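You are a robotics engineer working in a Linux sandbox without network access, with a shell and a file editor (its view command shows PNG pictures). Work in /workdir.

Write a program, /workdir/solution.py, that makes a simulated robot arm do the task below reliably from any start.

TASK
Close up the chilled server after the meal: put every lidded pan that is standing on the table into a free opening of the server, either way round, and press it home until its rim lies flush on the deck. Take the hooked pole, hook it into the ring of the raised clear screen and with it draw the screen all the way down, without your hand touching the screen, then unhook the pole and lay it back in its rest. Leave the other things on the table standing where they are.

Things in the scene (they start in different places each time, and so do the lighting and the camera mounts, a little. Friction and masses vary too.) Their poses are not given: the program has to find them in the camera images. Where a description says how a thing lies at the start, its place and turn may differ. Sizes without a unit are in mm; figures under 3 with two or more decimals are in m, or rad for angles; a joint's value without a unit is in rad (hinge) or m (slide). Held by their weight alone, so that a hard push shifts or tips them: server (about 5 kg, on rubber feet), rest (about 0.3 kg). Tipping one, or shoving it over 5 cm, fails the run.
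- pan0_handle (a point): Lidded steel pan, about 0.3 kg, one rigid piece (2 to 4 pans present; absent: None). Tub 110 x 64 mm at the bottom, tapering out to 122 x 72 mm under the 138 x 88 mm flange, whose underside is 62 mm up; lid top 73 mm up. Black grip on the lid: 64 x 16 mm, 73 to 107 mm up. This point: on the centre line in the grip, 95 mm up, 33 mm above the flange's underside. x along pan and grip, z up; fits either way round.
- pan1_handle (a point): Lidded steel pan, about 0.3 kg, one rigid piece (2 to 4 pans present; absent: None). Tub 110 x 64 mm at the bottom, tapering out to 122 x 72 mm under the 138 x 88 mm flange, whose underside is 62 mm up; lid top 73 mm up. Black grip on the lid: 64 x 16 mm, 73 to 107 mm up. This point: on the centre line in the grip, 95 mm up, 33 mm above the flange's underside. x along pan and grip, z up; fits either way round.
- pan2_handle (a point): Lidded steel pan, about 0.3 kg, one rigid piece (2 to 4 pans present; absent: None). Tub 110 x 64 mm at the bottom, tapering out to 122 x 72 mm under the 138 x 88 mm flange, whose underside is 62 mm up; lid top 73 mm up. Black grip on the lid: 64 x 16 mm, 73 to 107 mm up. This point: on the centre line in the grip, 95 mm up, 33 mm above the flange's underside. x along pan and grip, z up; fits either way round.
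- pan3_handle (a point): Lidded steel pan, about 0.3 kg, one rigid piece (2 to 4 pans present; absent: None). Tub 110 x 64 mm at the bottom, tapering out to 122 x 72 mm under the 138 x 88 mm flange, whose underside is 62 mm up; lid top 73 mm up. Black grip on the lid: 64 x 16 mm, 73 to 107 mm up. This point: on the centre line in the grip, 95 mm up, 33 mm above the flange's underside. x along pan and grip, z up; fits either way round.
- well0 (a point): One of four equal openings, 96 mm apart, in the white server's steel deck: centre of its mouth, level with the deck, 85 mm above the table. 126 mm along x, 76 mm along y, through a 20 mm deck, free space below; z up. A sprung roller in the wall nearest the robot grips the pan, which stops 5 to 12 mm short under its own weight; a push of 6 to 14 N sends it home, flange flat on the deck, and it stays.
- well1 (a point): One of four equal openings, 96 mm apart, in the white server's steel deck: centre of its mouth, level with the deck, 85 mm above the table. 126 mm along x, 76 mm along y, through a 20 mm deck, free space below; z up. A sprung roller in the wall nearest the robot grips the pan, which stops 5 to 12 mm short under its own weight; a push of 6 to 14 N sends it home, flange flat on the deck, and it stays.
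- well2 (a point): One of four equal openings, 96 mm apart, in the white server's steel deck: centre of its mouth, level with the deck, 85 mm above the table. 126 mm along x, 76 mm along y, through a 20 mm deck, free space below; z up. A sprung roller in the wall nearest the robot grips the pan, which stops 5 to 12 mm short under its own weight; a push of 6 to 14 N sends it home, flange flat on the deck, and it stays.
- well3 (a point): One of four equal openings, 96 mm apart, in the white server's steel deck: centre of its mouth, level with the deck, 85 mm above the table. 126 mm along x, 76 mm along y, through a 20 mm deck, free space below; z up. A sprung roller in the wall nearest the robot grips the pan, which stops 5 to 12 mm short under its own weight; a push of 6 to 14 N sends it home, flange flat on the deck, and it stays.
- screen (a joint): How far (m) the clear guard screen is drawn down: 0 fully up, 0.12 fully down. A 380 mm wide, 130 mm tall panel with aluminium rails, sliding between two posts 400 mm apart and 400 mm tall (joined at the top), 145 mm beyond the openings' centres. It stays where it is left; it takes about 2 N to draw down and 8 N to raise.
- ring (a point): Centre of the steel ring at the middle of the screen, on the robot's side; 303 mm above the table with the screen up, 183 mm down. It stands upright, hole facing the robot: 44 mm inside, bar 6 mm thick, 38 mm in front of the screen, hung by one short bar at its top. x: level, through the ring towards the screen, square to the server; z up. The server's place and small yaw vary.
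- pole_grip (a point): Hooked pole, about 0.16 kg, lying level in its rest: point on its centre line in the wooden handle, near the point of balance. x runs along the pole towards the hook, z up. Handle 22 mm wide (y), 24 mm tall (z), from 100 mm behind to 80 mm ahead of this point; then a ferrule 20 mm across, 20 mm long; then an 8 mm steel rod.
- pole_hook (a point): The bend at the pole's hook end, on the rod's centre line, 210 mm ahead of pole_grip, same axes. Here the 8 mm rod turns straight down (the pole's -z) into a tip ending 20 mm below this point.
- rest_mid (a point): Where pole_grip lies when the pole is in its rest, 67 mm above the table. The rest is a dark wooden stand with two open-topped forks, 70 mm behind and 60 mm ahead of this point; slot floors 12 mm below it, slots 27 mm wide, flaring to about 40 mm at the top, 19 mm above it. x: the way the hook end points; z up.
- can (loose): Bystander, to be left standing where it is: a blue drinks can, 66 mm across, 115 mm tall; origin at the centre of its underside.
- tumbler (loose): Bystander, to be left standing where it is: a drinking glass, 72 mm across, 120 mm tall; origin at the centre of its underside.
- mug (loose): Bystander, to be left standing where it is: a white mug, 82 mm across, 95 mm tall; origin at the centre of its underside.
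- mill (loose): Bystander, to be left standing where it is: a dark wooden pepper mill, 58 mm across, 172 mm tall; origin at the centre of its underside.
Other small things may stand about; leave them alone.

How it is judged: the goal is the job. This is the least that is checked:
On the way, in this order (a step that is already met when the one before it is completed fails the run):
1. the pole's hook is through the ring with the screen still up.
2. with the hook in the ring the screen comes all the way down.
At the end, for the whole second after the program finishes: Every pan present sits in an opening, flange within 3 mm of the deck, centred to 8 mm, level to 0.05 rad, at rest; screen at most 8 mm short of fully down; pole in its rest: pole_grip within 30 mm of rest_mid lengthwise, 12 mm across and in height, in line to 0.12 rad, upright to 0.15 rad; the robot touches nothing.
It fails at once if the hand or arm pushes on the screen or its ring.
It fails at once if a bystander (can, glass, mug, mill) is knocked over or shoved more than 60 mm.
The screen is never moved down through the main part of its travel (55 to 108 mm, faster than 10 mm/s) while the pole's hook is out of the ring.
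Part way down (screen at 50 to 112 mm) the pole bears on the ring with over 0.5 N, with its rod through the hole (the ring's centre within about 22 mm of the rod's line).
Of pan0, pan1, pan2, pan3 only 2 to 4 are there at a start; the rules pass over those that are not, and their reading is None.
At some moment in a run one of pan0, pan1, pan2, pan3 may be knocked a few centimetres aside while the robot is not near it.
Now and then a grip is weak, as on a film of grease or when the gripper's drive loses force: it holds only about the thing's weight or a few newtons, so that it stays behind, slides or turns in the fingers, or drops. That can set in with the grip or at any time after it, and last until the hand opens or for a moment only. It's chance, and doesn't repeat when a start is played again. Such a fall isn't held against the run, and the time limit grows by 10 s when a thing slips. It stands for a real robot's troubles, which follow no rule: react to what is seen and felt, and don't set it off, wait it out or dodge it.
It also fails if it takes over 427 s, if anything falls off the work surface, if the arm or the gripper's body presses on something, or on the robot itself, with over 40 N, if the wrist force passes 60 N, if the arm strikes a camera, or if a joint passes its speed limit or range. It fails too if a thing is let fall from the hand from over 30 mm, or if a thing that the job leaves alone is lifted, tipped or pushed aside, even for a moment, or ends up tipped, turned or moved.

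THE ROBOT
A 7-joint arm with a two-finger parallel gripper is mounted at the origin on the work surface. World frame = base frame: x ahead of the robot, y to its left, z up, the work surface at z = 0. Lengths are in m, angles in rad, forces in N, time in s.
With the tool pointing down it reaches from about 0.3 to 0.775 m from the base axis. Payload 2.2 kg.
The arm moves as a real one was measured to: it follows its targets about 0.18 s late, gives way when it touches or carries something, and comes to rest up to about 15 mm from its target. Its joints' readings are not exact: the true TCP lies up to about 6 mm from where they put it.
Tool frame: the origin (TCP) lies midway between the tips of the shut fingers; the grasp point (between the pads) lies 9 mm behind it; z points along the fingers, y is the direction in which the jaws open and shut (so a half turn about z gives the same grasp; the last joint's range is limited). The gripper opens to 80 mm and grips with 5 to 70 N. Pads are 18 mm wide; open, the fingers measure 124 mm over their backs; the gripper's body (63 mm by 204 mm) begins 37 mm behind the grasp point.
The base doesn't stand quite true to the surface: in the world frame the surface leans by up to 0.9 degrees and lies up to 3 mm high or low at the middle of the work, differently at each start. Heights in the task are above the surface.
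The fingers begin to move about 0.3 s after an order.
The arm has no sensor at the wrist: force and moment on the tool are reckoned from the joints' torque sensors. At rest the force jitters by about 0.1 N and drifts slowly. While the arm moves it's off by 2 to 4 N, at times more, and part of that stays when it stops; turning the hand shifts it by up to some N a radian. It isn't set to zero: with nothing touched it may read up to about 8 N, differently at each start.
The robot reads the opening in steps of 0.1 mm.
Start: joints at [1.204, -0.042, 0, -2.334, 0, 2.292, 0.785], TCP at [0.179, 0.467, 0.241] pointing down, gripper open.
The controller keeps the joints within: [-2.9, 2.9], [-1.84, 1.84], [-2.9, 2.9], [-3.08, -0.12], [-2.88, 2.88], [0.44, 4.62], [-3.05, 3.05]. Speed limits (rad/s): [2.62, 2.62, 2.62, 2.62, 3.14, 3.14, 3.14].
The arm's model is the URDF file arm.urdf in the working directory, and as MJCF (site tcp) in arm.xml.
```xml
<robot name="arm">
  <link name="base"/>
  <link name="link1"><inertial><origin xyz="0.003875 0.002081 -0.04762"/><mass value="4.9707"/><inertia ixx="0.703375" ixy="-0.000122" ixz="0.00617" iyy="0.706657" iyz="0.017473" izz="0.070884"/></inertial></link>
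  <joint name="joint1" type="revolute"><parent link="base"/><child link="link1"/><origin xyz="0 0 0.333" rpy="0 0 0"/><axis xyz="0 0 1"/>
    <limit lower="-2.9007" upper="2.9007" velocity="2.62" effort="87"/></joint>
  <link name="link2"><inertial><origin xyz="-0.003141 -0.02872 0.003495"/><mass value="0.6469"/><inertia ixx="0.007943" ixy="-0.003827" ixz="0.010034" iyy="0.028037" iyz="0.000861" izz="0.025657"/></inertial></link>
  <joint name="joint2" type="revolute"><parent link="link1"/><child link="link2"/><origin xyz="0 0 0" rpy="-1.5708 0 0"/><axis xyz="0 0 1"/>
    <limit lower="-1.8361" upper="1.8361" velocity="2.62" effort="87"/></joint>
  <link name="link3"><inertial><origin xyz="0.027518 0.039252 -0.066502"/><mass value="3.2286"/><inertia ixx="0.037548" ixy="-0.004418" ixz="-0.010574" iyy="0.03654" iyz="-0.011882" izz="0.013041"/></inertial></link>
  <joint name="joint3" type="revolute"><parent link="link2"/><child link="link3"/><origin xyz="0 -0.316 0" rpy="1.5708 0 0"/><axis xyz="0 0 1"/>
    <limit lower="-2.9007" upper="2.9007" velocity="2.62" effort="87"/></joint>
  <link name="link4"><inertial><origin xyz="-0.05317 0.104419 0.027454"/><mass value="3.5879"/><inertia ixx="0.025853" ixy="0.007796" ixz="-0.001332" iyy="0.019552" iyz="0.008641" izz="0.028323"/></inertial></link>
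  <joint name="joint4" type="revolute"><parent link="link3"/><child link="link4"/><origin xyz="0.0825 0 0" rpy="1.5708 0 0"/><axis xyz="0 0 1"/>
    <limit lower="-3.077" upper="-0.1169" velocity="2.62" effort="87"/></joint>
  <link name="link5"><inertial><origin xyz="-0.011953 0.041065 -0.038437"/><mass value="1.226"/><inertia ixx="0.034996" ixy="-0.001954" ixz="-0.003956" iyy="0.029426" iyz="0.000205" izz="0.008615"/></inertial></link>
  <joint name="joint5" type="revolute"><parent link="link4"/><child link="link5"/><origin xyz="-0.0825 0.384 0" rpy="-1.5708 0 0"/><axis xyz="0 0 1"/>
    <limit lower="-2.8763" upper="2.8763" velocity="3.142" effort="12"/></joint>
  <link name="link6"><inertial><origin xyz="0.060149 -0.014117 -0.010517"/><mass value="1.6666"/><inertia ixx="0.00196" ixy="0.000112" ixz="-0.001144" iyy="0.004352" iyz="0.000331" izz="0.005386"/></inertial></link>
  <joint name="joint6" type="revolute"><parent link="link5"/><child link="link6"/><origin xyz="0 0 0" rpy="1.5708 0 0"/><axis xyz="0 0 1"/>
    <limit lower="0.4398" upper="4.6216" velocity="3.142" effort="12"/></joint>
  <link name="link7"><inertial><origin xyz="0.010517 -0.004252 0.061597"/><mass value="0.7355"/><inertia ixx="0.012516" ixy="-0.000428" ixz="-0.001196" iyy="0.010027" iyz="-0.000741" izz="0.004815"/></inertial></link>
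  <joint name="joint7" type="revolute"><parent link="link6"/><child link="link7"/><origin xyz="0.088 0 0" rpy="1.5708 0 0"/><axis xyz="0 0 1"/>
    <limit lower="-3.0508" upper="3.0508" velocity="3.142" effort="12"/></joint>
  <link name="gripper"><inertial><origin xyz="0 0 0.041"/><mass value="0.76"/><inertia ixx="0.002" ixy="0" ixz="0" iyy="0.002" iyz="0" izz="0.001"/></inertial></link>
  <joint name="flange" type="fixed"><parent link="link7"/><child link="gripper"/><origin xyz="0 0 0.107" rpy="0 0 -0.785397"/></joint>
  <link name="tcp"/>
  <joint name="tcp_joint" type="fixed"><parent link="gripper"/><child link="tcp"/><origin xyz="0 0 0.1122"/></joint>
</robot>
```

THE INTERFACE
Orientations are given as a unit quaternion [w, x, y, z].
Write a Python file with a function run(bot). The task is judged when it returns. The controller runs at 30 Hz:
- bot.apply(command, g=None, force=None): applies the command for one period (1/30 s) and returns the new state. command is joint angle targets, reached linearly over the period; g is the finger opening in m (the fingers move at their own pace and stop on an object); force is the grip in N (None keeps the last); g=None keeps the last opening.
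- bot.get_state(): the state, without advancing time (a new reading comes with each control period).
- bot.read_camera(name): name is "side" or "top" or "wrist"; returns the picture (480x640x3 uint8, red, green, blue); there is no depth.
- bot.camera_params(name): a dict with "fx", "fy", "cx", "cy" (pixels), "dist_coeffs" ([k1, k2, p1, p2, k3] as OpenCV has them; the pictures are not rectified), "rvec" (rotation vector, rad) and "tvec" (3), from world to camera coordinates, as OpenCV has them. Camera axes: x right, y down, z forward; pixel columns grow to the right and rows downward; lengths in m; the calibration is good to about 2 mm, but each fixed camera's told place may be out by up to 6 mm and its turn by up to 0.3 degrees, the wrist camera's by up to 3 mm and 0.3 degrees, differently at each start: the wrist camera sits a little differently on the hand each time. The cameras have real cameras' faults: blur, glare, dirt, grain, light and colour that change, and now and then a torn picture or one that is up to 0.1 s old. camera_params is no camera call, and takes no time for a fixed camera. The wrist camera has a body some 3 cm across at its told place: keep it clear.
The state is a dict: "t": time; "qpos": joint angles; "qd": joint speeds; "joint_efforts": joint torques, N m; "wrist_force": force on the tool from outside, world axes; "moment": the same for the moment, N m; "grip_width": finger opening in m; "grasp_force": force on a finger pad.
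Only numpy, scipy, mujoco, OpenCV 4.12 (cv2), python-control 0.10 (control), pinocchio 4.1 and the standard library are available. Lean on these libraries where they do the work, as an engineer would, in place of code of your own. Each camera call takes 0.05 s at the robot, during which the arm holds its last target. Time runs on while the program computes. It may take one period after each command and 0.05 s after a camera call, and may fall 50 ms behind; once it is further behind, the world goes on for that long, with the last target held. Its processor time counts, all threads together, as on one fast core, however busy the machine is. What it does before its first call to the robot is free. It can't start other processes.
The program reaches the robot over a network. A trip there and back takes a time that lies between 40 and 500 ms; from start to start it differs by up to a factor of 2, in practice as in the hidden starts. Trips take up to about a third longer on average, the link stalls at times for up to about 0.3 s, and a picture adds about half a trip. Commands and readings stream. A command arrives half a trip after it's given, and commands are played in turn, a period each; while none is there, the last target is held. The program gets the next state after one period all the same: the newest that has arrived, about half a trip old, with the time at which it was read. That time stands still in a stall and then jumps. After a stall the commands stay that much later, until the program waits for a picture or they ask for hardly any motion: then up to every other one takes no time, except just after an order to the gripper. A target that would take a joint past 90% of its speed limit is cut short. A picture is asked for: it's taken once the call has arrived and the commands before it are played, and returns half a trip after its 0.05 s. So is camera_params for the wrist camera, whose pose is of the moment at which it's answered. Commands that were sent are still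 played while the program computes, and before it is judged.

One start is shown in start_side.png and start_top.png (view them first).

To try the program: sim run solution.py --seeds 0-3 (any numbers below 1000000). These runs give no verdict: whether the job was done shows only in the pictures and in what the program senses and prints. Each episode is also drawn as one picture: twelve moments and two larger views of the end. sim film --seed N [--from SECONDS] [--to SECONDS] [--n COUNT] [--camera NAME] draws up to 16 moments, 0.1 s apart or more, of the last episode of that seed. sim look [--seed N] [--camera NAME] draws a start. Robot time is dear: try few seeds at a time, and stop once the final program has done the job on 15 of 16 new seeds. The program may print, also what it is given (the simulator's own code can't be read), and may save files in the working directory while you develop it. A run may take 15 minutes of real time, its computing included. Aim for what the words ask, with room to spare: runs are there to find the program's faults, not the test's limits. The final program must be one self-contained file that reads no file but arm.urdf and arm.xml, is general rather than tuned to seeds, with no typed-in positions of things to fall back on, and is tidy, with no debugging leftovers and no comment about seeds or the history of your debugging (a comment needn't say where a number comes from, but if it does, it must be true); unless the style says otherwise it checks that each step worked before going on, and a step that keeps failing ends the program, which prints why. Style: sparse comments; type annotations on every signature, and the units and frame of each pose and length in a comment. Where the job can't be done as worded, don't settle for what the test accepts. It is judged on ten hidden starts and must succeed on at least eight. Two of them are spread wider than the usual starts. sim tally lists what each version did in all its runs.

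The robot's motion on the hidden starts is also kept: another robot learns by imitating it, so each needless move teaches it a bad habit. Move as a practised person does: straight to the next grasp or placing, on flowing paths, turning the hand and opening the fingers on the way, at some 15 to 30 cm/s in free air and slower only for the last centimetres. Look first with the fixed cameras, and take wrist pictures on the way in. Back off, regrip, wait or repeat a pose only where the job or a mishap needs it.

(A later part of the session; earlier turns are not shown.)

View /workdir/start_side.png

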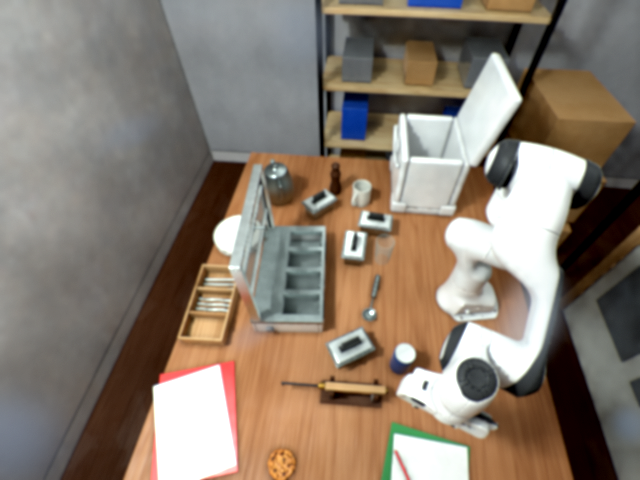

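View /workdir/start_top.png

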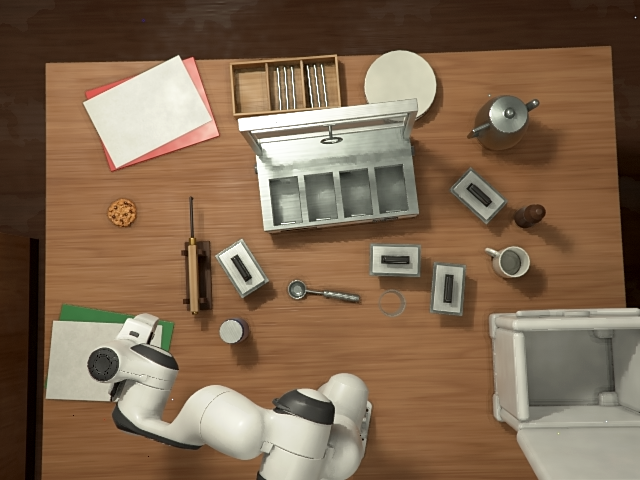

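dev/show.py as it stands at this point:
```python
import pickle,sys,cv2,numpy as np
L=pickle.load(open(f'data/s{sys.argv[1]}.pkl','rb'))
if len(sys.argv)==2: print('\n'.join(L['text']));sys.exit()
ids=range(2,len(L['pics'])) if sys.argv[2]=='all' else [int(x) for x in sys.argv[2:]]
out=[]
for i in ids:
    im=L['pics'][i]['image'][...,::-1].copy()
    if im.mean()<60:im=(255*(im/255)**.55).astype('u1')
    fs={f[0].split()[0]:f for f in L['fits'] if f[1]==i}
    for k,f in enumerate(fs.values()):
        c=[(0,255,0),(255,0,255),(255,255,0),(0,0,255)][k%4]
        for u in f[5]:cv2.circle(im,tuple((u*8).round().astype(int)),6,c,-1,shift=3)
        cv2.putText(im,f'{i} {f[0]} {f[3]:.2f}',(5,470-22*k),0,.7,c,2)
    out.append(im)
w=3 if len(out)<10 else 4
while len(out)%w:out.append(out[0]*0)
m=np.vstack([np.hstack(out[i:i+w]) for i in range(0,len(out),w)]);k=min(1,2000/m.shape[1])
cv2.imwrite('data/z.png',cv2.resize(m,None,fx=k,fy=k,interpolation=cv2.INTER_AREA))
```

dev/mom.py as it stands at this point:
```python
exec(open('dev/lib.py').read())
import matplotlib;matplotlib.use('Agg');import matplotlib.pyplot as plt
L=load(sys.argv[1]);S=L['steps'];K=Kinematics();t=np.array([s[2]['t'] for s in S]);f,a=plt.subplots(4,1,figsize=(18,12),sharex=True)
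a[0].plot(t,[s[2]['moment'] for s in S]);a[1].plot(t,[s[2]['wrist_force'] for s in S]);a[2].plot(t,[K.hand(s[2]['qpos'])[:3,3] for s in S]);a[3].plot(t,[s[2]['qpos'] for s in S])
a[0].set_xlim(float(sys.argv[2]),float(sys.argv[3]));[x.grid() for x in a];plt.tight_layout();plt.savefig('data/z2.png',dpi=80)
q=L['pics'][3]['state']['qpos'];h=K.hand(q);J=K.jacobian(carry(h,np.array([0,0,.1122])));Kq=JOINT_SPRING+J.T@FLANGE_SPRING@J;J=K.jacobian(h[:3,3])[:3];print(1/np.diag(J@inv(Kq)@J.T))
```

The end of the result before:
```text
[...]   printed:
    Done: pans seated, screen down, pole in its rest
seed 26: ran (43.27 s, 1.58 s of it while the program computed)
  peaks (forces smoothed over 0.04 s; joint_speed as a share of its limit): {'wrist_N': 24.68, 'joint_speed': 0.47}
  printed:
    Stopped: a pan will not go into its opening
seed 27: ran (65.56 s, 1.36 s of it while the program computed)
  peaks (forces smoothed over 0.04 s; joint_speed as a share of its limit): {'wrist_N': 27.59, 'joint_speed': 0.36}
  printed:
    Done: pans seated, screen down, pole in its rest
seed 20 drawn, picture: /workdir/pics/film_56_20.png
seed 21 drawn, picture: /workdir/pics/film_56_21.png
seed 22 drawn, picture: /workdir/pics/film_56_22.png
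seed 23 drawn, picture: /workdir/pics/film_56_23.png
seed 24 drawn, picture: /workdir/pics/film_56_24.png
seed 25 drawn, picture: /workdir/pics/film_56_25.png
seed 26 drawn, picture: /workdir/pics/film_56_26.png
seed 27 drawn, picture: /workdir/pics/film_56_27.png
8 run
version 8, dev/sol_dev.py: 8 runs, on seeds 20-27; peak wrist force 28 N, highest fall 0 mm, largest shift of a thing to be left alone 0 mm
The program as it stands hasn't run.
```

```bash
cd /workdir && python dev/show.py 26 | cut -c1-170; python dev/show.py 23 | tail -8| cut -c1-170;  python dev/show.py 20 | head -24| cut -c1-170; for s in 20 21 22 24 25 27; do echo == $s; python dev/show.py $s | grep -A1 -E "short|touch|above|slip|pole grasp" | grep -vE "^--|plan| pic " | cut -c1-250; done; python dev/show.py 26 all
```

View /workdir/data/z.png

```text
  1.31 plan 0.203 [ 0.      0.     -0.006   3.1416  0.      0.    ] 3 3.141592653589793
  4.24 pan 0.96 pic 2 sup 0.82 n 218 sc 1.20 [0.4325 0.0353 0.0961] [-1.5825 -0.0012  0.0003]
  4.24 moved [ 0.0047  0.0125  0.0011  0.0003 -0.0012 -0.0117] False
  9.03 held pic 3 sup 0.69 n 114 sc 0.94 [0.5787 0.2072 0.2052] [-3.0896  0.0007  0.0033]
  9.15 server pic 3 sup 0.85 n 187 sc 0.84 [0.5881 0.0664 0.0861] [ 0.0541 -0.003  -0.0056]
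 11.38 held pic 4 sup 0.65 n 107 sc 0.66 [0.5801 0.2104 0.119 ] [-3.0868  0.0034  0.0057]
 11.55 slipped pic 4 sup 0.62 n 100 sc 0.69 [0.5811 0.2104 0.1198] [-3.0872 -0.0335  0.005 ]
 11.55 short [-0.0001  0.0001  0.0007] 0.00040689056956695765 by fk [-0.0005  0.     -0.0004] F 26.2
 11.86 plan 0.349 [ 0.     0.    -0.006  0.     0.     0.   ] 2 0
 14.81 pan 0.89 pic 5 sup 0.61 n 160 sc 0.62 [ 0.4217 -0.1275  0.0971] [-1.4344 -0.0018 -0.    ]
 14.81 moved [ 0.0012 -0.0015  0.001  -0.     -0.0018  0.0317] False
 19.61 held pic 6 sup 0.67 n 109 sc 1.03 [0.586  0.116  0.2065] [ 0.0506 -0.004  -0.0034]
 19.68 server pic 6 sup 0.76 n 186 sc 0.83 [0.5882 0.0659 0.0865] [ 0.0525 -0.0056 -0.0078]
 21.91 held pic 7 sup 0.65 n 113 sc 0.82 [0.5846 0.1137 0.1201] [ 0.0545 -0.0059 -0.007 ]
 21.91 short [-0.0009 -0.0003  0.001 ] 0.0008581731744001823 by fk [-0.001  -0.0001 -0.0005] F 24.5
 22.31 plan 0.273 [ 0.     0.    -0.006  0.     0.     0.   ] 1 0
 25.00 pan 0.97 pic 8 sup 0.79 n 218 sc 1.00 [ 0.5544 -0.2637  0.0973] [-1.11   -0.0018 -0.0022]
 25.00 moved [ 0.0034 -0.0013  0.0002 -0.0022 -0.0018  0.0419] False
 29.75 held pic 9 sup 0.67 n 100 sc 0.66 [0.5886 0.019  0.2092] [ 0.0501 -0.0057 -0.0059]
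 30.02 slipped pic 9 sup 0.65 n 99 sc 0.67 [0.5891 0.019  0.2099] [ 0.0507  0.0114 -0.006 ]
 30.02 server pic 9 sup 0.79 n 131 sc 0.82 [0.5852 0.0643 0.0856] [ 0.0554 -0.007  -0.0075]
 32.17 held pic 10 sup 0.69 n 108 sc 1.02 [0.5881 0.016  0.1192] [ 0.0608 -0.0121 -0.0061]
 32.24 short [ 0.0004 -0.0006  0.0002] 0.005411718581493028 by fk [ 0.0012 -0.0005  0.001 ] F 26.9
 32.61 plan 0.316 [-0.012   0.     -0.006   6.2832  0.      0.    ] 0 0
 35.55 pan 1.02 pic 11 sup 0.80 n 217 sc 0.94 [ 0.5091 -0.408   0.0978] [-0.5732  0.0004 -0.0042]
 35.55 moved [-0.0012 -0.0031  0.0004 -0.0042  0.0003  0.0551] False
 40.48 held pic 12 sup 0.69 n 129 sc 0.82 [ 0.5906 -0.079   0.2086] [ 0.0523 -0.0063 -0.0053]
 40.48 server pic 12 sup 0.82 n 37 sc 0.76 [0.5838 0.0639 0.0853] [ 0.056  -0.0071 -0.0073]
 40.87 held pic 13 sup 0.69 n 128 sc 0.77 [ 0.5907 -0.079   0.2086] [ 0.0523 -0.0064 -0.0054]
 40.92 server pic 13 sup 0.83 n 36 sc 0.75 [0.5834 0.0643 0.0854] [ 0.0548 -0.007  -0.0077]
 41.28 held pic 14 sup 0.67 n 123 sc 0.77 [ 0.5907 -0.079   0.2087] [ 0.0524 -0.0073 -0.0053]
 41.35 server pic 14 sup 0.84 n 36 sc 0.75 [0.5834 0.0643 0.0854] [ 0.055  -0.007  -0.0077]
 41.80 held pic 15 sup 0.68 n 128 sc 0.77 [ 0.5907 -0.079   0.2086] [ 0.0524 -0.0066 -0.0053]
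 41.80 server pic 15 sup 0.83 n 36 sc 0.75 [0.5834 0.0644 0.0854] [ 0.0548 -0.007  -0.0077]
 23.27 pole grasp [ 0.0231  0.     -0.0055  0.     -0.35    0.    ] 0 [0.0148]
 27.18 pole 1.10 pic 9 sup 0.71 n 166 sc 0.72 [0.354  0.3779 0.073 ] [ 0.2708 -0.0097 -0.0101]
 27.18 pole vs rest [-0.006   0.0096 -0.004  -0.0101 -0.0097  0.0008]
 29.35 grasp err [ 0.     -0.0025  0.     -0.0036  0.001   0.001 ] w 0.021539000000000003
 29.35 gripped pic 10 sup 0.47 n 73 sc 0.61 [0.3539 0.3752 0.0729] [ 0.2682 -0.0097 -0.0138]
 29.35 held [-0.0198  0.      0.013   0.      0.349   0.    ] [-0.0207 -0.0001  0.0132 -0.0004  0.349  -0.0023]
 32.42 hold pic 11 sup 0.55 n 86 sc 0.48 [0.4415 0.0919 0.3218] [-0.0672 -0.2224 -0.005 ]
 32.42 change [-0.      0.0002 -0.     -0.      0.0023 -0.0003] ends 0.25
  1.23 plan 0.199 [ 0.     0.    -0.006  0.     0.     0.   ] 3 0
  3.70 pan 0.98 pic 2 sup 0.79 n 194 sc 1.17 [0.3874 0.2045 0.0961] [-0.2449 -0.0034 -0.0009]
  3.70 moved [ 0.0034  0.0137  0.0011 -0.0008 -0.0035  0.0693] False
  8.10 held pic 3 sup 0.69 n 112 sc 0.98 [0.5889 0.0966 0.2072] [ 0.0004 -0.0026 -0.0056]
  8.21 server pic 3 sup 0.89 n 189 sc 0.87 [ 0.5965 -0.0522  0.0919] [ 0.0197 -0.0121 -0.0098]
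 10.29 held pic 4 sup 0.61 n 99 sc 0.91 [0.5933 0.092  0.1226] [ 0.0237 -0.016  -0.0136]
 10.29 short [ 0.0001 -0.     -0.0009] 0.005452433592707028 by fk [ 0.0003  0.     -0.0006] F 25.3
 10.69 plan 0.264 [ 0.     0.    -0.006  0.     0.     0.   ] 1 0
 13.12 pan 0.96 pic 5 sup 0.78 n 221 sc 1.27 [ 0.4326 -0.1117  0.0996] [-1.4787 -0.003   0.0043]
 13.12 moved [ 0.0013 -0.0065 -0.0023  0.0043 -0.003  -0.0126] False
 16.51 pan lost at [ 0.4344 -0.1107  0.111 ] w 0.015827
 18.38 pan 1.04 pic 6 sup 0.81 n 230 sc 1.27 [ 0.4354 -0.1112  0.0995] [-1.4784 -0.0205  0.0136]
 18.38 plan 0.147 [ 0.     0.    -0.006  0.     0.     0.   ] 1 0
 23.27 held pic 7 sup 0.71 n 121 sc 0.97 [ 0.5946 -0.0985  0.2133] [ 0.0179 -0.0141 -0.0112]
 23.33 server pic 7 sup 0.79 n 154 sc 0.86 [ 0.5928 -0.0543  0.0911] [ 0.0199 -0.0125 -0.0152]
 25.68 held pic 8 sup 0.68 n 117 sc 0.93 [ 0.5938 -0.1014  0.1255] [ 0.0184 -0.0156 -0.012 ]
 25.68 short [0.0005 0.0004 0.0006] 0.004415914778529439 by fk [ 0.0007  0.0009 -0.0008] F 25.3
 26.07 pole grasp [ 0.0031  0.     -0.0055  0.     -0.35    0.    ] 0 [0.0213]
 29.81 pole 1.21 pic 10 sup 0.81 n 187 sc 0.79 [0.3626 0.3697 0.0676] [ 0.2686 -0.0091 -0.0177]
 29.81 pole vs rest [-0.0009  0.0069 -0.004  -0.0176 -0.0093  0.0286]
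 31.88 grasp err [ 0.0005 -0.0021  0.0004 -0.0013  0.0022 -0.0043] w 0.021539000000000003
 31.88 gripped pic 11 sup 0.67 n 106 sc 0.70 [0.3619 0.3675 0.0676] [ 0.2664 -0.0091 -0.0174]
 31.88 held [-0.0015  0.      0.0057  0.      0.3478  0.    ] [-0.0027  0.0001  0.0062  0.0005  0.3478  0.0022]
 35.90 pole 1.19 pic 12 sup 0.80 n 183 sc 0.80 [0.3633 0.3683 0.068 ] [ 0.2655 -0.0092 -0.0177]
== 20
 10.29 short [ 0.0001 -0.     -0.0009] 0.005452433592707028 by fk [ 0.0003  0.     -0.0006] F 25.3
 25.68 short [0.0005 0.0004 0.0006] 0.004415914778529439 by fk [ 0.0007  0.0009 -0.0008] F 25.3
 26.07 pole grasp [ 0.0031  0.     -0.0055  0.     -0.35    0.    ] 0 [0.0213]
 36.26 from above 0.004 [0.52 0.52 0.52 0.51 0.5  0.48 0.46 0.44 0.42 0.39 0.37 0.35 0.33 0.31 0.28 0.27 0.25 0.23 0.22 0.21 0.2  0.18 0.18 0.17 0.16 0.16 0.16 0.16 0.17 0.17 0.17]
 38.18 grasp err [ 0.0018 -0.001   0.0015  0.0004 -0.0012 -0.002 ] w 0.021539000000000003
 53.73 from above 0.1 [0.54 0.52 0.5  0.48 0.45 0.43 0.43 0.44 0.45 0.46 0.46 0.46 0.46 0.45 0.46 0.45 0.45 0.45 0.47 0.48 0.5  0.52 0.53 0.54 0.54 0.54 0.54 0.54 0.54 0.54 0.54]
== 21
 11.10 short [-0.001   0.0002 -0.0009] 0.0013504909625731453 by fk [-0.0011  0.     -0.0015] F 25.7
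 21.05 short [-0.0007  0.0003  0.0008] 0.0022056077753947875 by fk [0.     0.0001 0.0013] F 26.2
 30.92 short [-0.0003  0.001   0.0015] 0.005538668930054383 by fk [-0.0005  0.0003  0.0015] F 28.3
 40.89 short [-0.001   0.0001 -0.0012] 0.002641207367064431 by fk [-0.0001  0.      0.0002] F 28.0
 41.29 pole grasp [ 0.02   0.    -0.001  0.     0.     0.   ] -0.17 [0.0149]
 54.83 drop by touch 0.1214121570608749
 61.75 from above 0.0 [0.57 0.57 0.57 0.56 0.55 0.54 0.53 0.51 0.5  0.49 0.49 0.48 0.47 0.47 0.47 0.47 0.47 0.47 0.47 0.47 0.48 0.49 0.5  0.51 0.52 0.53 0.54 0.54 0.55 0.55 0.55]
== 22
 11.79 short [-0.0008  0.0004 -0.0012] 0.0035921863719670303 by fk [-0.0003  0.0003  0.0005] F 26.0
 22.71 short [-0.0002 -0.0001 -0.0011] 0.00084747159664344 by fk [-0.0003 -0.0002 -0.0004] F 26.6
 33.85 short [ 0.0004  0.0001 -0.0011] 0.001715531615818713 by fk [ 0.0006 -0.     -0.0003] F 27.9
 34.27 pole grasp [ 0.0031  0.     -0.0055  0.     -0.35    0.    ] 0 [0.0213]
 57.87 from above 0.0 [0.57 0.57 0.56 0.54 0.52 0.5  0.48 0.46 0.44 0.44 0.44 0.44 0.44 0.44 0.44 0.44 0.44 0.45 0.46 0.47 0.49 0.51 0.52 0.54 0.55 0.55 0.56 0.56 0.57 0.56 0.57]
== 24
 10.64 short [-0.0015  0.      0.0017] 0.0039202724898353995 by fk [-0.0016 -0.0001 -0.0001] F 24.3
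 21.06 short [-0.0007  0.0012 -0.0006] 0.002711126658370004 by fk [-0.0011  0.0011 -0.001 ] F 26.9
 21.48 pole grasp [ 0.0031  0.     -0.0055  0.     -0.35    0.    ] 0 [0.0213]
 45.81 from above 0.12 [0.38 0.38 0.38 0.38 0.38 0.37 0.36 0.34 0.33 0.31 0.3  0.31 0.32 0.34 0.35 0.35 0.36 0.36 0.36 0.36 0.36 0.36 0.36 0.37 0.39 0.4  0.41 0.43 0.44 0.45 0.46]
== 25
 11.44 short [-0.0006  0.0002 -0.0008] 0.002721993751433709 by fk [-0.0006  0.0003 -0.0007] F 26.3
 21.66 short [-0.0004  0.0007  0.0002] 0.003342813137355231 by fk [0.0001 0.0005 0.0007] F 25.5
 22.06 pole grasp [ 0.0031  0.     -0.0055  0.     -0.35    0.    ] 0 [0.0213]
 42.87 from above 0.12 [0.55 0.56 0.55 0.55 0.55 0.53 0.51 0.49 0.47 0.45 0.43 0.44 0.45 0.46 0.47 0.48 0.48 0.48 0.48 0.47 0.48 0.47 0.47 0.49 0.5  0.51 0.53 0.54 0.55 0.56 0.56]
== 27
 10.98 short [-0.0018 -0.0004  0.    ] 0.005255636912588882 by fk [-0.0016 -0.0004  0.0003] F 27.2
 21.21 short [-0.0015 -0.0002 -0.001 ] 0.0011960017632034056 by fk [-0.0015  0.0001 -0.0006] F 25.7
 31.97 short [-0.0013 -0.0007 -0.0022] 0.002275652274239987 by fk [-0.0006 -0.0005 -0.0002] F 27.1
 43.23 short [-0.0006 -0.0005 -0.0016] 0.003294475655943555 by fk [-0.0015 -0.0004 -0.0005] F 26.7
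 43.62 pole grasp [ 0.0031  0.     -0.0055  0.     -0.35    0.    ] 0 [0.0213]
 64.08 from above 0.0 [0.57 0.56 0.55 0.52 0.5  0.47 0.44 0.41 0.4  0.41 0.42 0.42 0.42 0.42 0.42 0.42 0.42 0.43 0.44 0.46 0.48 0.5  0.52 0.53 0.54 0.55 0.55 0.55 0.56 0.56 0.56]
```

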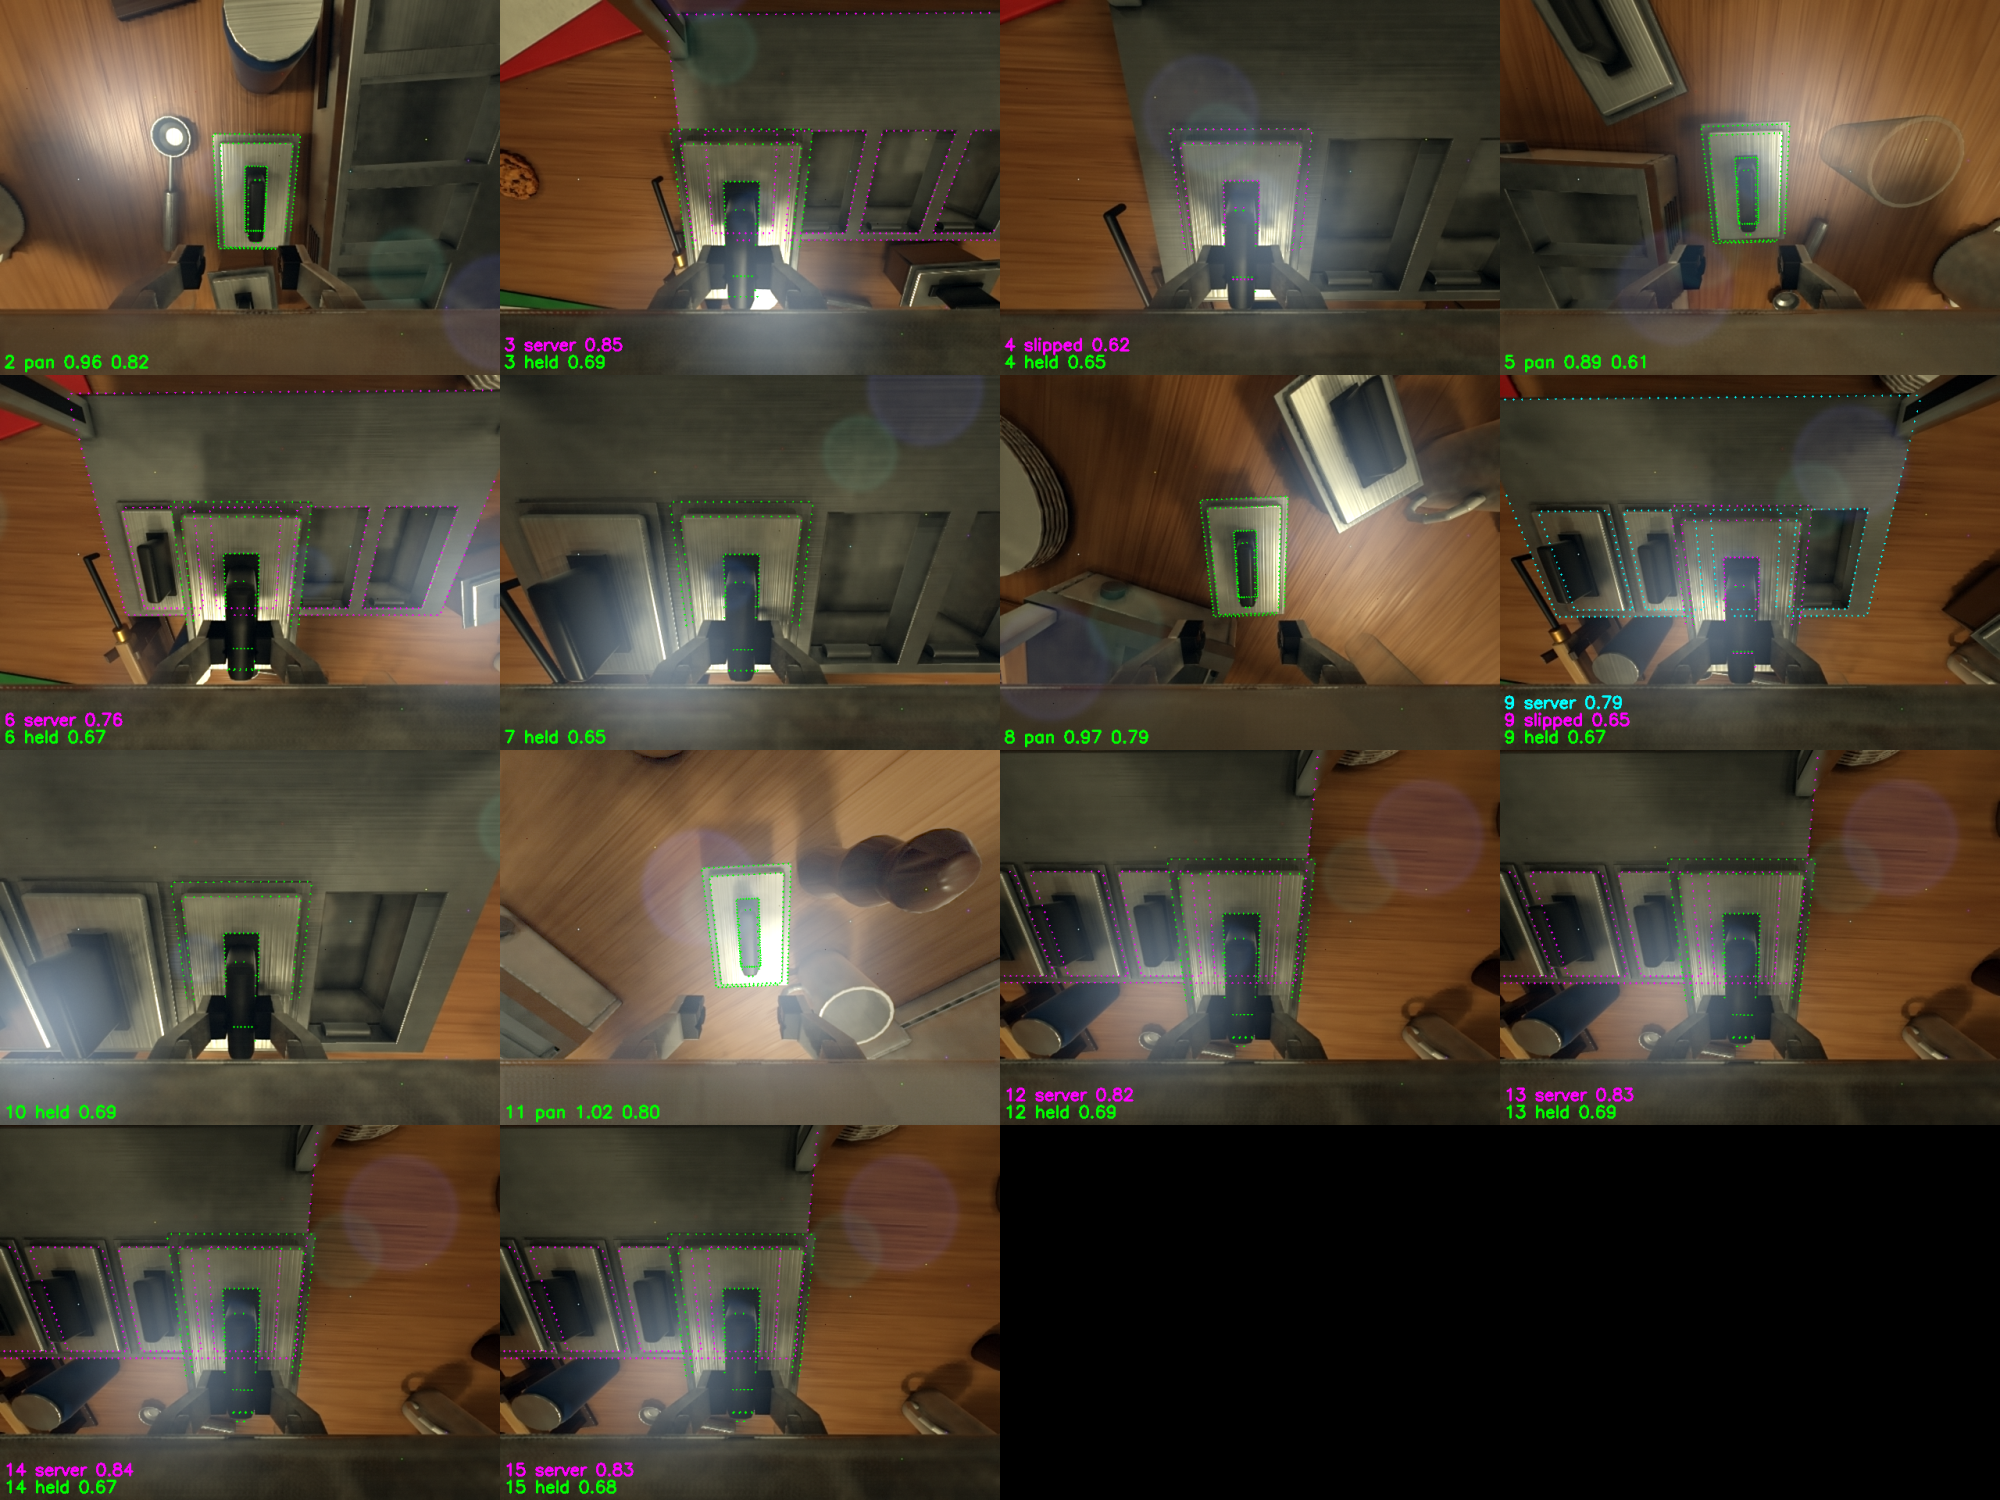

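```bash
cd /workdir && python - <<'E'
exec(open('dev/lib.py').read())
L=load(23);out=[]
for i in (9,10,11):
    p=L['pics'][i];v=view_of(p);f=[f for f in L['fits'] if f[1]==i][0]
    k=2.4;x,y=200,0;im=p['image'][y:y+400,x:x+260,::-1];im=cv2.resize((255*(im/255)**.7).astype('u1'),None,fx=k,fy=k,interpolation=2)
    for u in f[5]:cv2.circle(im,tuple(((u-[x,y]+.5)*k-.5).round().astype(int)),1,(0,255,0),-1)
    out.append(im)
cv2.imwrite('data/z.png',np.hstack(out))
for s in (20,21,22,24,25,27):
    L=load(s);t=[p for p in L['pics'] if p['name']=='top'];sv=search(view_of(t[0]), SERVER, pose((0.57, 0, DECK_HEIGHT)), (0.2, 0.35), np.arange(-0.5, 0.5, 0.025))[0][1]
    drops=np.arange(0,.121,.01)
    for p in (t[0],t[-1]):
        R=np.array([sv@pose(RING_UP+(x,y,-d)) for d in drops for x,y in product(spread(.002,.002),spread(.004,.002))])
        print(s,np.round(view_of(p).match(RING,R).reshape(len(drops),-1).max(1),2))
for s in (20,21,22,23,24,25,27):
    print(s,[ (l.split()[1],l.split()[5],l.split()[9]) if ' pic ' in l else l.split()[-1] for l in load(s)['text'] if any(k in l for k in(' hold ',' gripped ',' ends '))])
E
```

View /workdir/data/z.png

```text
20 [0.29 0.29 0.28 0.28 0.26 0.24 0.21 0.19 0.16 0.13 0.1  0.08 0.08]
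20 [0.25 0.26 0.26 0.26 0.25 0.23 0.24 0.25 0.26 0.27 0.29 0.31 0.32]
21 [0.44 0.48 0.49 0.49 0.49 0.47 0.43 0.39 0.34 0.3  0.24 0.17 0.12]
21 [0.27 0.28 0.3  0.31 0.31 0.31 0.31 0.3  0.3  0.29 0.29 0.31 0.33]
22 [0.39 0.41 0.42 0.42 0.4  0.36 0.32 0.29 0.25 0.2  0.15 0.11 0.08]
22 [0.23 0.23 0.25 0.27 0.28 0.29 0.3  0.32 0.33 0.34 0.35 0.37 0.38]
24 [0.3  0.35 0.39 0.41 0.41 0.41 0.4  0.38 0.36 0.34 0.3  0.27 0.25]
24 [-0.01 -0.03 -0.05 -0.04 -0.02  0.    0.04  0.09  0.14  0.19  0.24  0.3   0.34]
25 [0.43 0.43 0.43 0.42 0.39 0.35 0.32 0.28 0.23 0.18 0.13 0.08 0.05]
25 [0.24 0.26 0.28 0.29 0.3  0.3  0.3  0.3  0.29 0.29 0.28 0.28 0.29]
27 [0.33 0.37 0.4  0.41 0.41 0.41 0.38 0.35 0.31 0.28 0.23 0.18 0.14]
27 [0.26 0.28 0.3  0.31 0.31 0.31 0.3  0.29 0.29 0.29 0.3  0.33 0.35]
20 [('gripped', '0.67', '0.70'), ('gripped', '0.65', '0.70'), ('hold', '0.74', '0.58'), '0.80', ('hold', '0.72', '0.56'), '0.68', ('hold', '0.68', '0.62'), '0.62', ('hold', '0.66', '0.71'), '0.75']
21 [('gripped', '0.52', '0.72'), ('hold', '0.59', '0.63'), '0.72', ('hold', '0.67', '0.74'), '0.66', ('hold', '0.65', '0.70'), '0.70', ('hold', '0.62', '0.76'), '0.72']
22 [('gripped', '0.72', '0.77'), ('hold', '0.62', '0.67'), '0.57', ('hold', '0.73', '0.69'), '0.63', ('hold', '0.76', '0.71'), '0.80', ('hold', '0.73', '0.78'), '0.68']
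23 [('gripped', '0.47', '0.61'), ('hold', '0.55', '0.48'), '0.25']
24 [('gripped', '0.54', '0.81'), ('hold', '0.68', '0.70'), '0.90', ('hold', '0.74', '0.74'), '0.90', ('hold', '0.76', '0.72'), '0.90', ('hold', '0.77', '0.72'), '0.90', ('hold', '0.71', '0.77'), '0.90']
25 [('gripped', '0.64', '0.67'), ('hold', '0.65', '0.50'), '0.63', ('hold', '0.72', '0.53'), '0.67', ('hold', '0.73', '0.60'), '0.72', ('hold', '0.75', '0.66'), '0.74']
27 [('gripped', '0.71', '0.69'), ('hold', '0.68', '0.62'), '0.49', ('hold', '0.66', '0.60'), '0.45', ('hold', '0.77', '0.64'), '0.59', ('hold', '0.82', '0.73'), '0.83']
```

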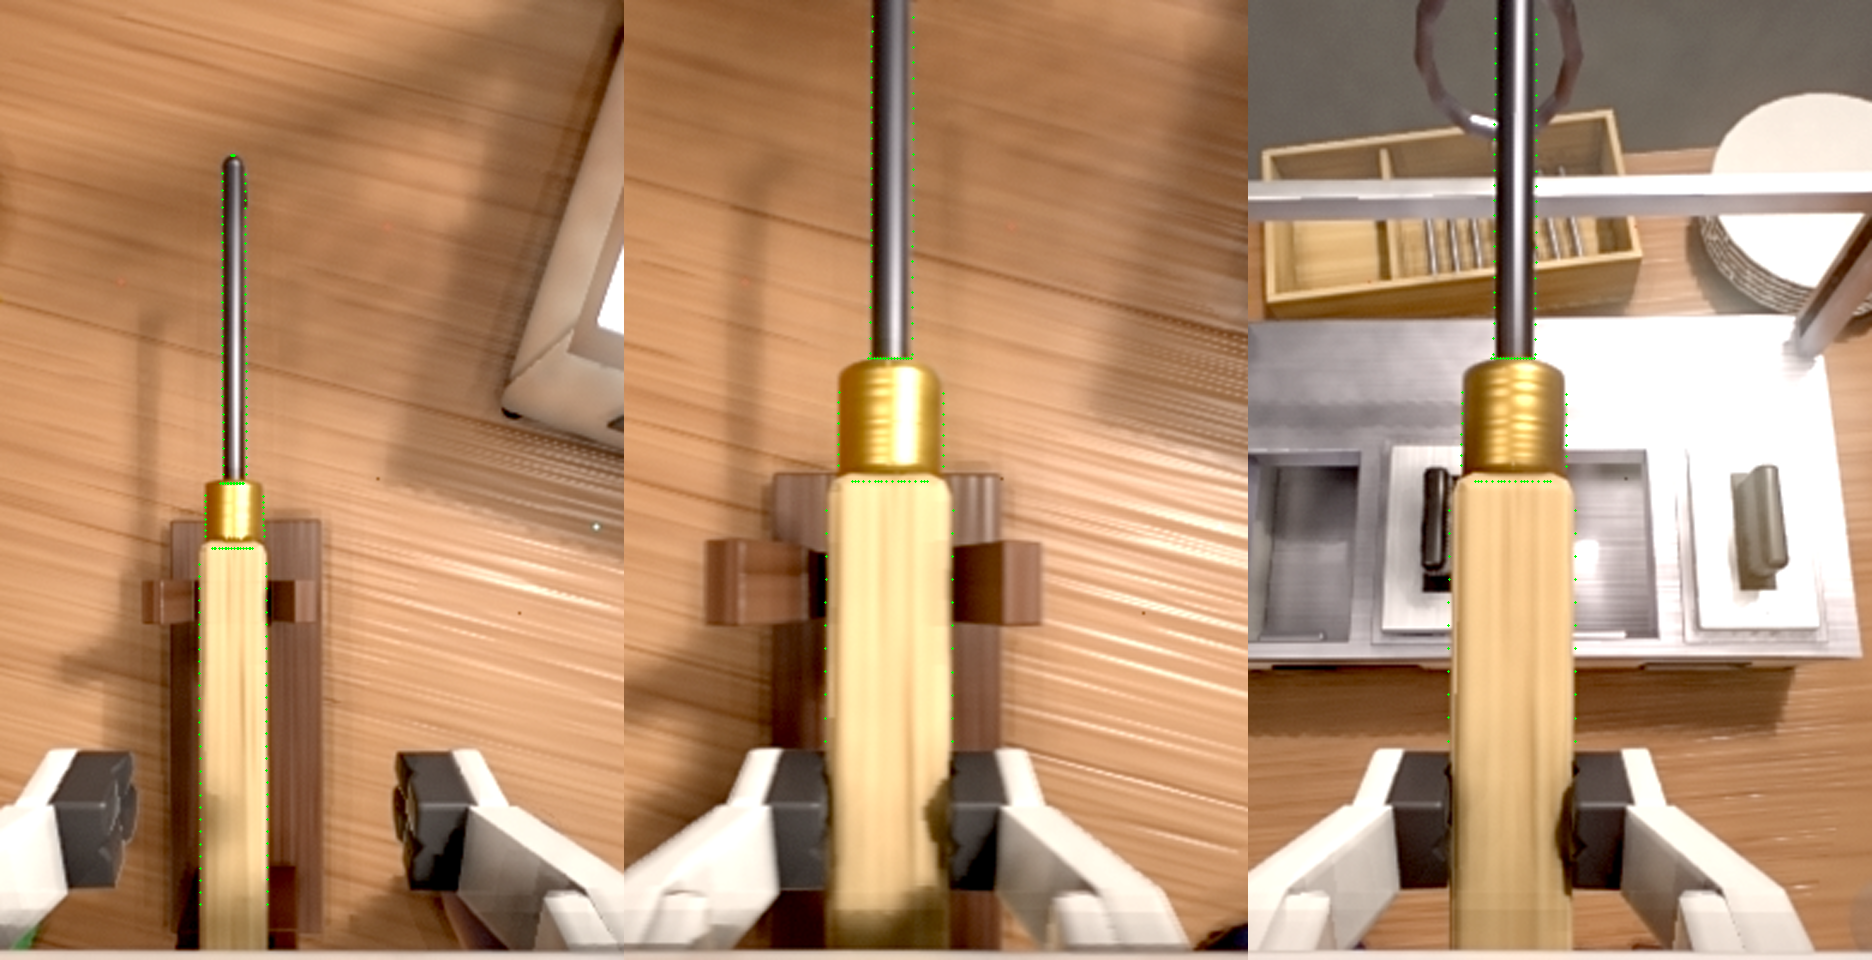

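```bash
cd /workdir && cat > dev/ends.py <<'E'
exec(open('dev/lib.py').read())
out=[]
for s in (8,11,15,19,20,21,22,23,24,25,27):
    L=load(s);row=[]
    fs=[f for f in L['fits'] if f[0].split()[0]=='pole'][:1]+[f for f in L['fits'] if f[0]=='gripped'][-1:]+[f for f in L['fits'] if f[0]=='hold'][:1]
    for f in fs:
        v=view_of(L['pics'][f[1]]);g=f[2]@pose((0.11,0.016,0.011),-np.pi/2)@pose(roll=np.pi);c=.0002
        im=v.plan_view(g,(160,225),c)[...,::-1];im=np.ascontiguousarray(255*(im/im.max())**.7).astype('u1')
        pts,_,_=v.outline(POLE.edges,f[2]);r=pts-v.eye;G=inv(g);e=carry(G,v.eye);r=r@G[:3,:3].T;u=(e+r*(-e[2]/r[:,2:]))[:,:2]/c
        for w in u[::2]:cv2.circle(im,tuple(w.round().astype(int)),1,(0,255,0),-1)
        row.append(im)
    out.append(np.vstack(row))
cv2.imwrite('data/z.png',np.hstack(out))
E
python dev/ends.py
```

View /workdir/data/z.png

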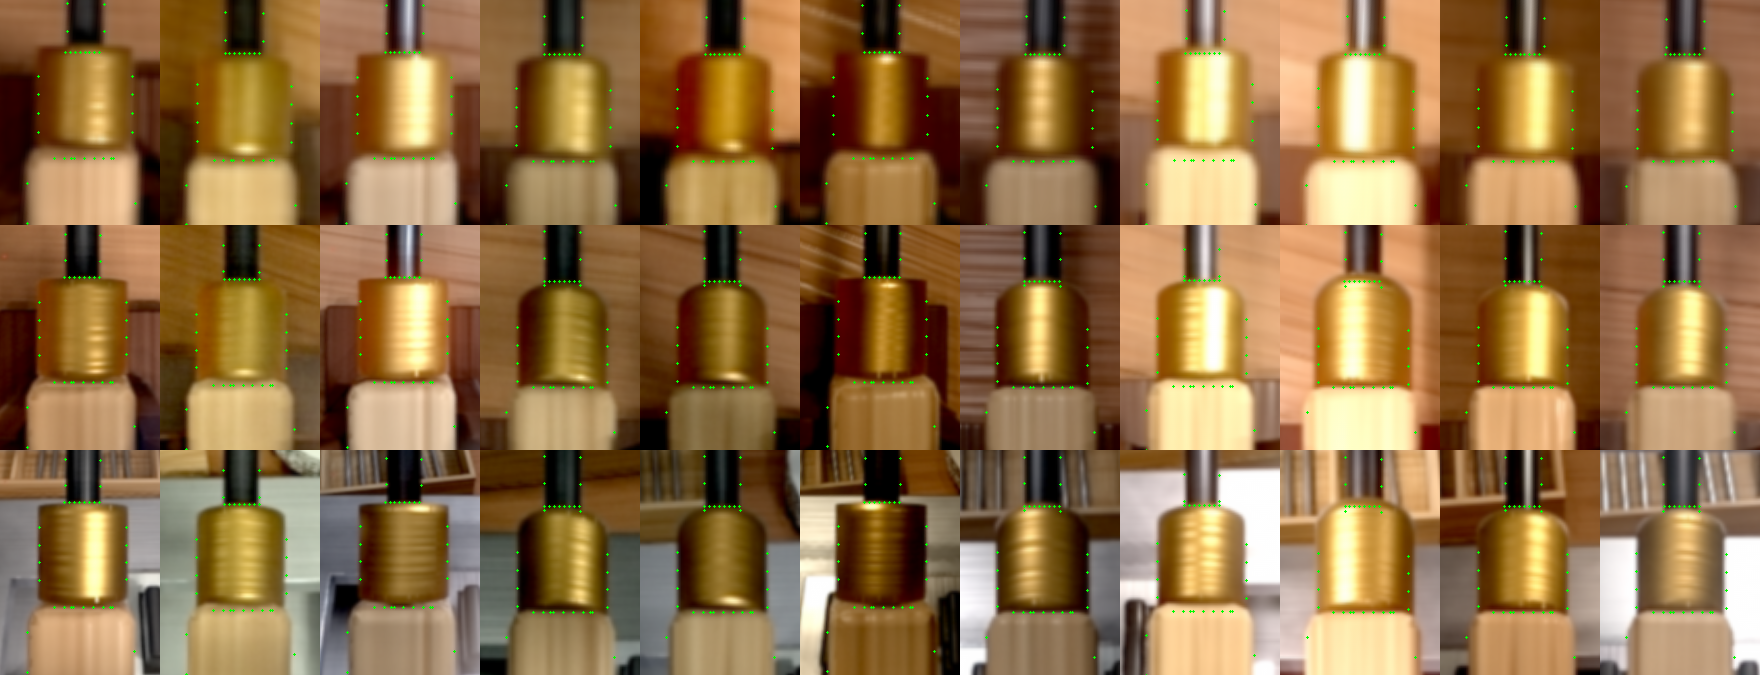

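```bash
cd /workdir && cat > dev/fer.py <<'E'
exec(open('dev/lib.py').read())
def ferrule_shift(view, pole):
    xs = np.arange(0.045, 0.135, 0.0005)
    strip = carry(pole, np.array([[(x, y, 0.009) for y in spread(0.003, 0.001)] for x in xs]))
    colour = view.sample(view.project(strip)) + 6
    gold = np.log(colour[..., :2].mean(-1) / colour[..., 2]).mean(1)
    kernel=np.r_[-np.ones(20),np.ones(40),-np.ones(20)]/40
    r=np.convolve(gold, kernel, "same")[40:-40]
    return xs[40:-40][r.argmax()], r.max()
for s in (8,11,15,19,20,21,22,23,24,25,27):
    L=load(s)
    print(s,np.array([ferrule_shift(view_of(L['pics'][f[1]]),f[2]) for f in L['fits'] if f[0].split()[0] in('pole','gripped','hold')]).T)
E
python dev/fer.py
```

```text
8 [[0.091  0.0895 0.089  0.0895 0.09   0.0895 0.0925]
 [0.7139 0.8612 0.7105 0.9864 1.0709 0.97   0.5873]]
11 [[0.091  0.0905 0.09   0.09   0.09   0.0905 0.0915]
 [0.8236 0.8443 0.7654 1.3694 1.4354 0.9751 0.6172]]
15 [[0.089  0.089  0.089  0.0895 0.0895 0.0895 0.089 ]
 [0.4995 0.4657 1.0754 0.6578 0.7358 0.5155 0.4232]]
19 [[0.0905 0.0895 0.09   0.09   0.0895 0.09   0.0905]
 [0.7458 1.0986 1.1714 1.3163 1.1625 1.1379 0.8142]]
20 [[0.091  0.0905 0.0905 0.0905 0.0905 0.0905 0.0905 0.0905 0.09  ]
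 [1.2865 1.2846 1.3044 1.0904 1.1071 1.3188 1.2972 1.354  1.2967]]
21 [[0.09   0.09   0.0905 0.09   0.09   0.09   0.0905]
 [1.2578 1.4009 1.4028 1.4487 1.278  1.4129 1.2118]]
22 [[0.089  0.09   0.0895 0.0895 0.0895 0.09   0.089 ]
 [0.7416 0.7387 0.9241 0.8398 0.9845 0.7763 0.7894]]
23 [[0.091  0.09   0.09  ]
 [0.1677 0.2461 0.4969]]
24 [[0.104  0.1005 0.089  0.092  0.093  0.0925 0.1005 0.108 ]
 [0.1568 0.2634 0.4173 0.5795 0.6685 0.6615 0.2933 0.1525]]
25 [[0.0895 0.089  0.0895 0.0895 0.0895 0.0895 0.09  ]
 [0.5168 0.6881 0.8337 0.9379 1.1499 0.7654 0.5381]]
27 [[0.089  0.089  0.0905 0.089  0.089  0.089  0.089 ]
 [0.5926 0.5507 0.5314 0.5276 0.519  0.7407 0.5534]]
```

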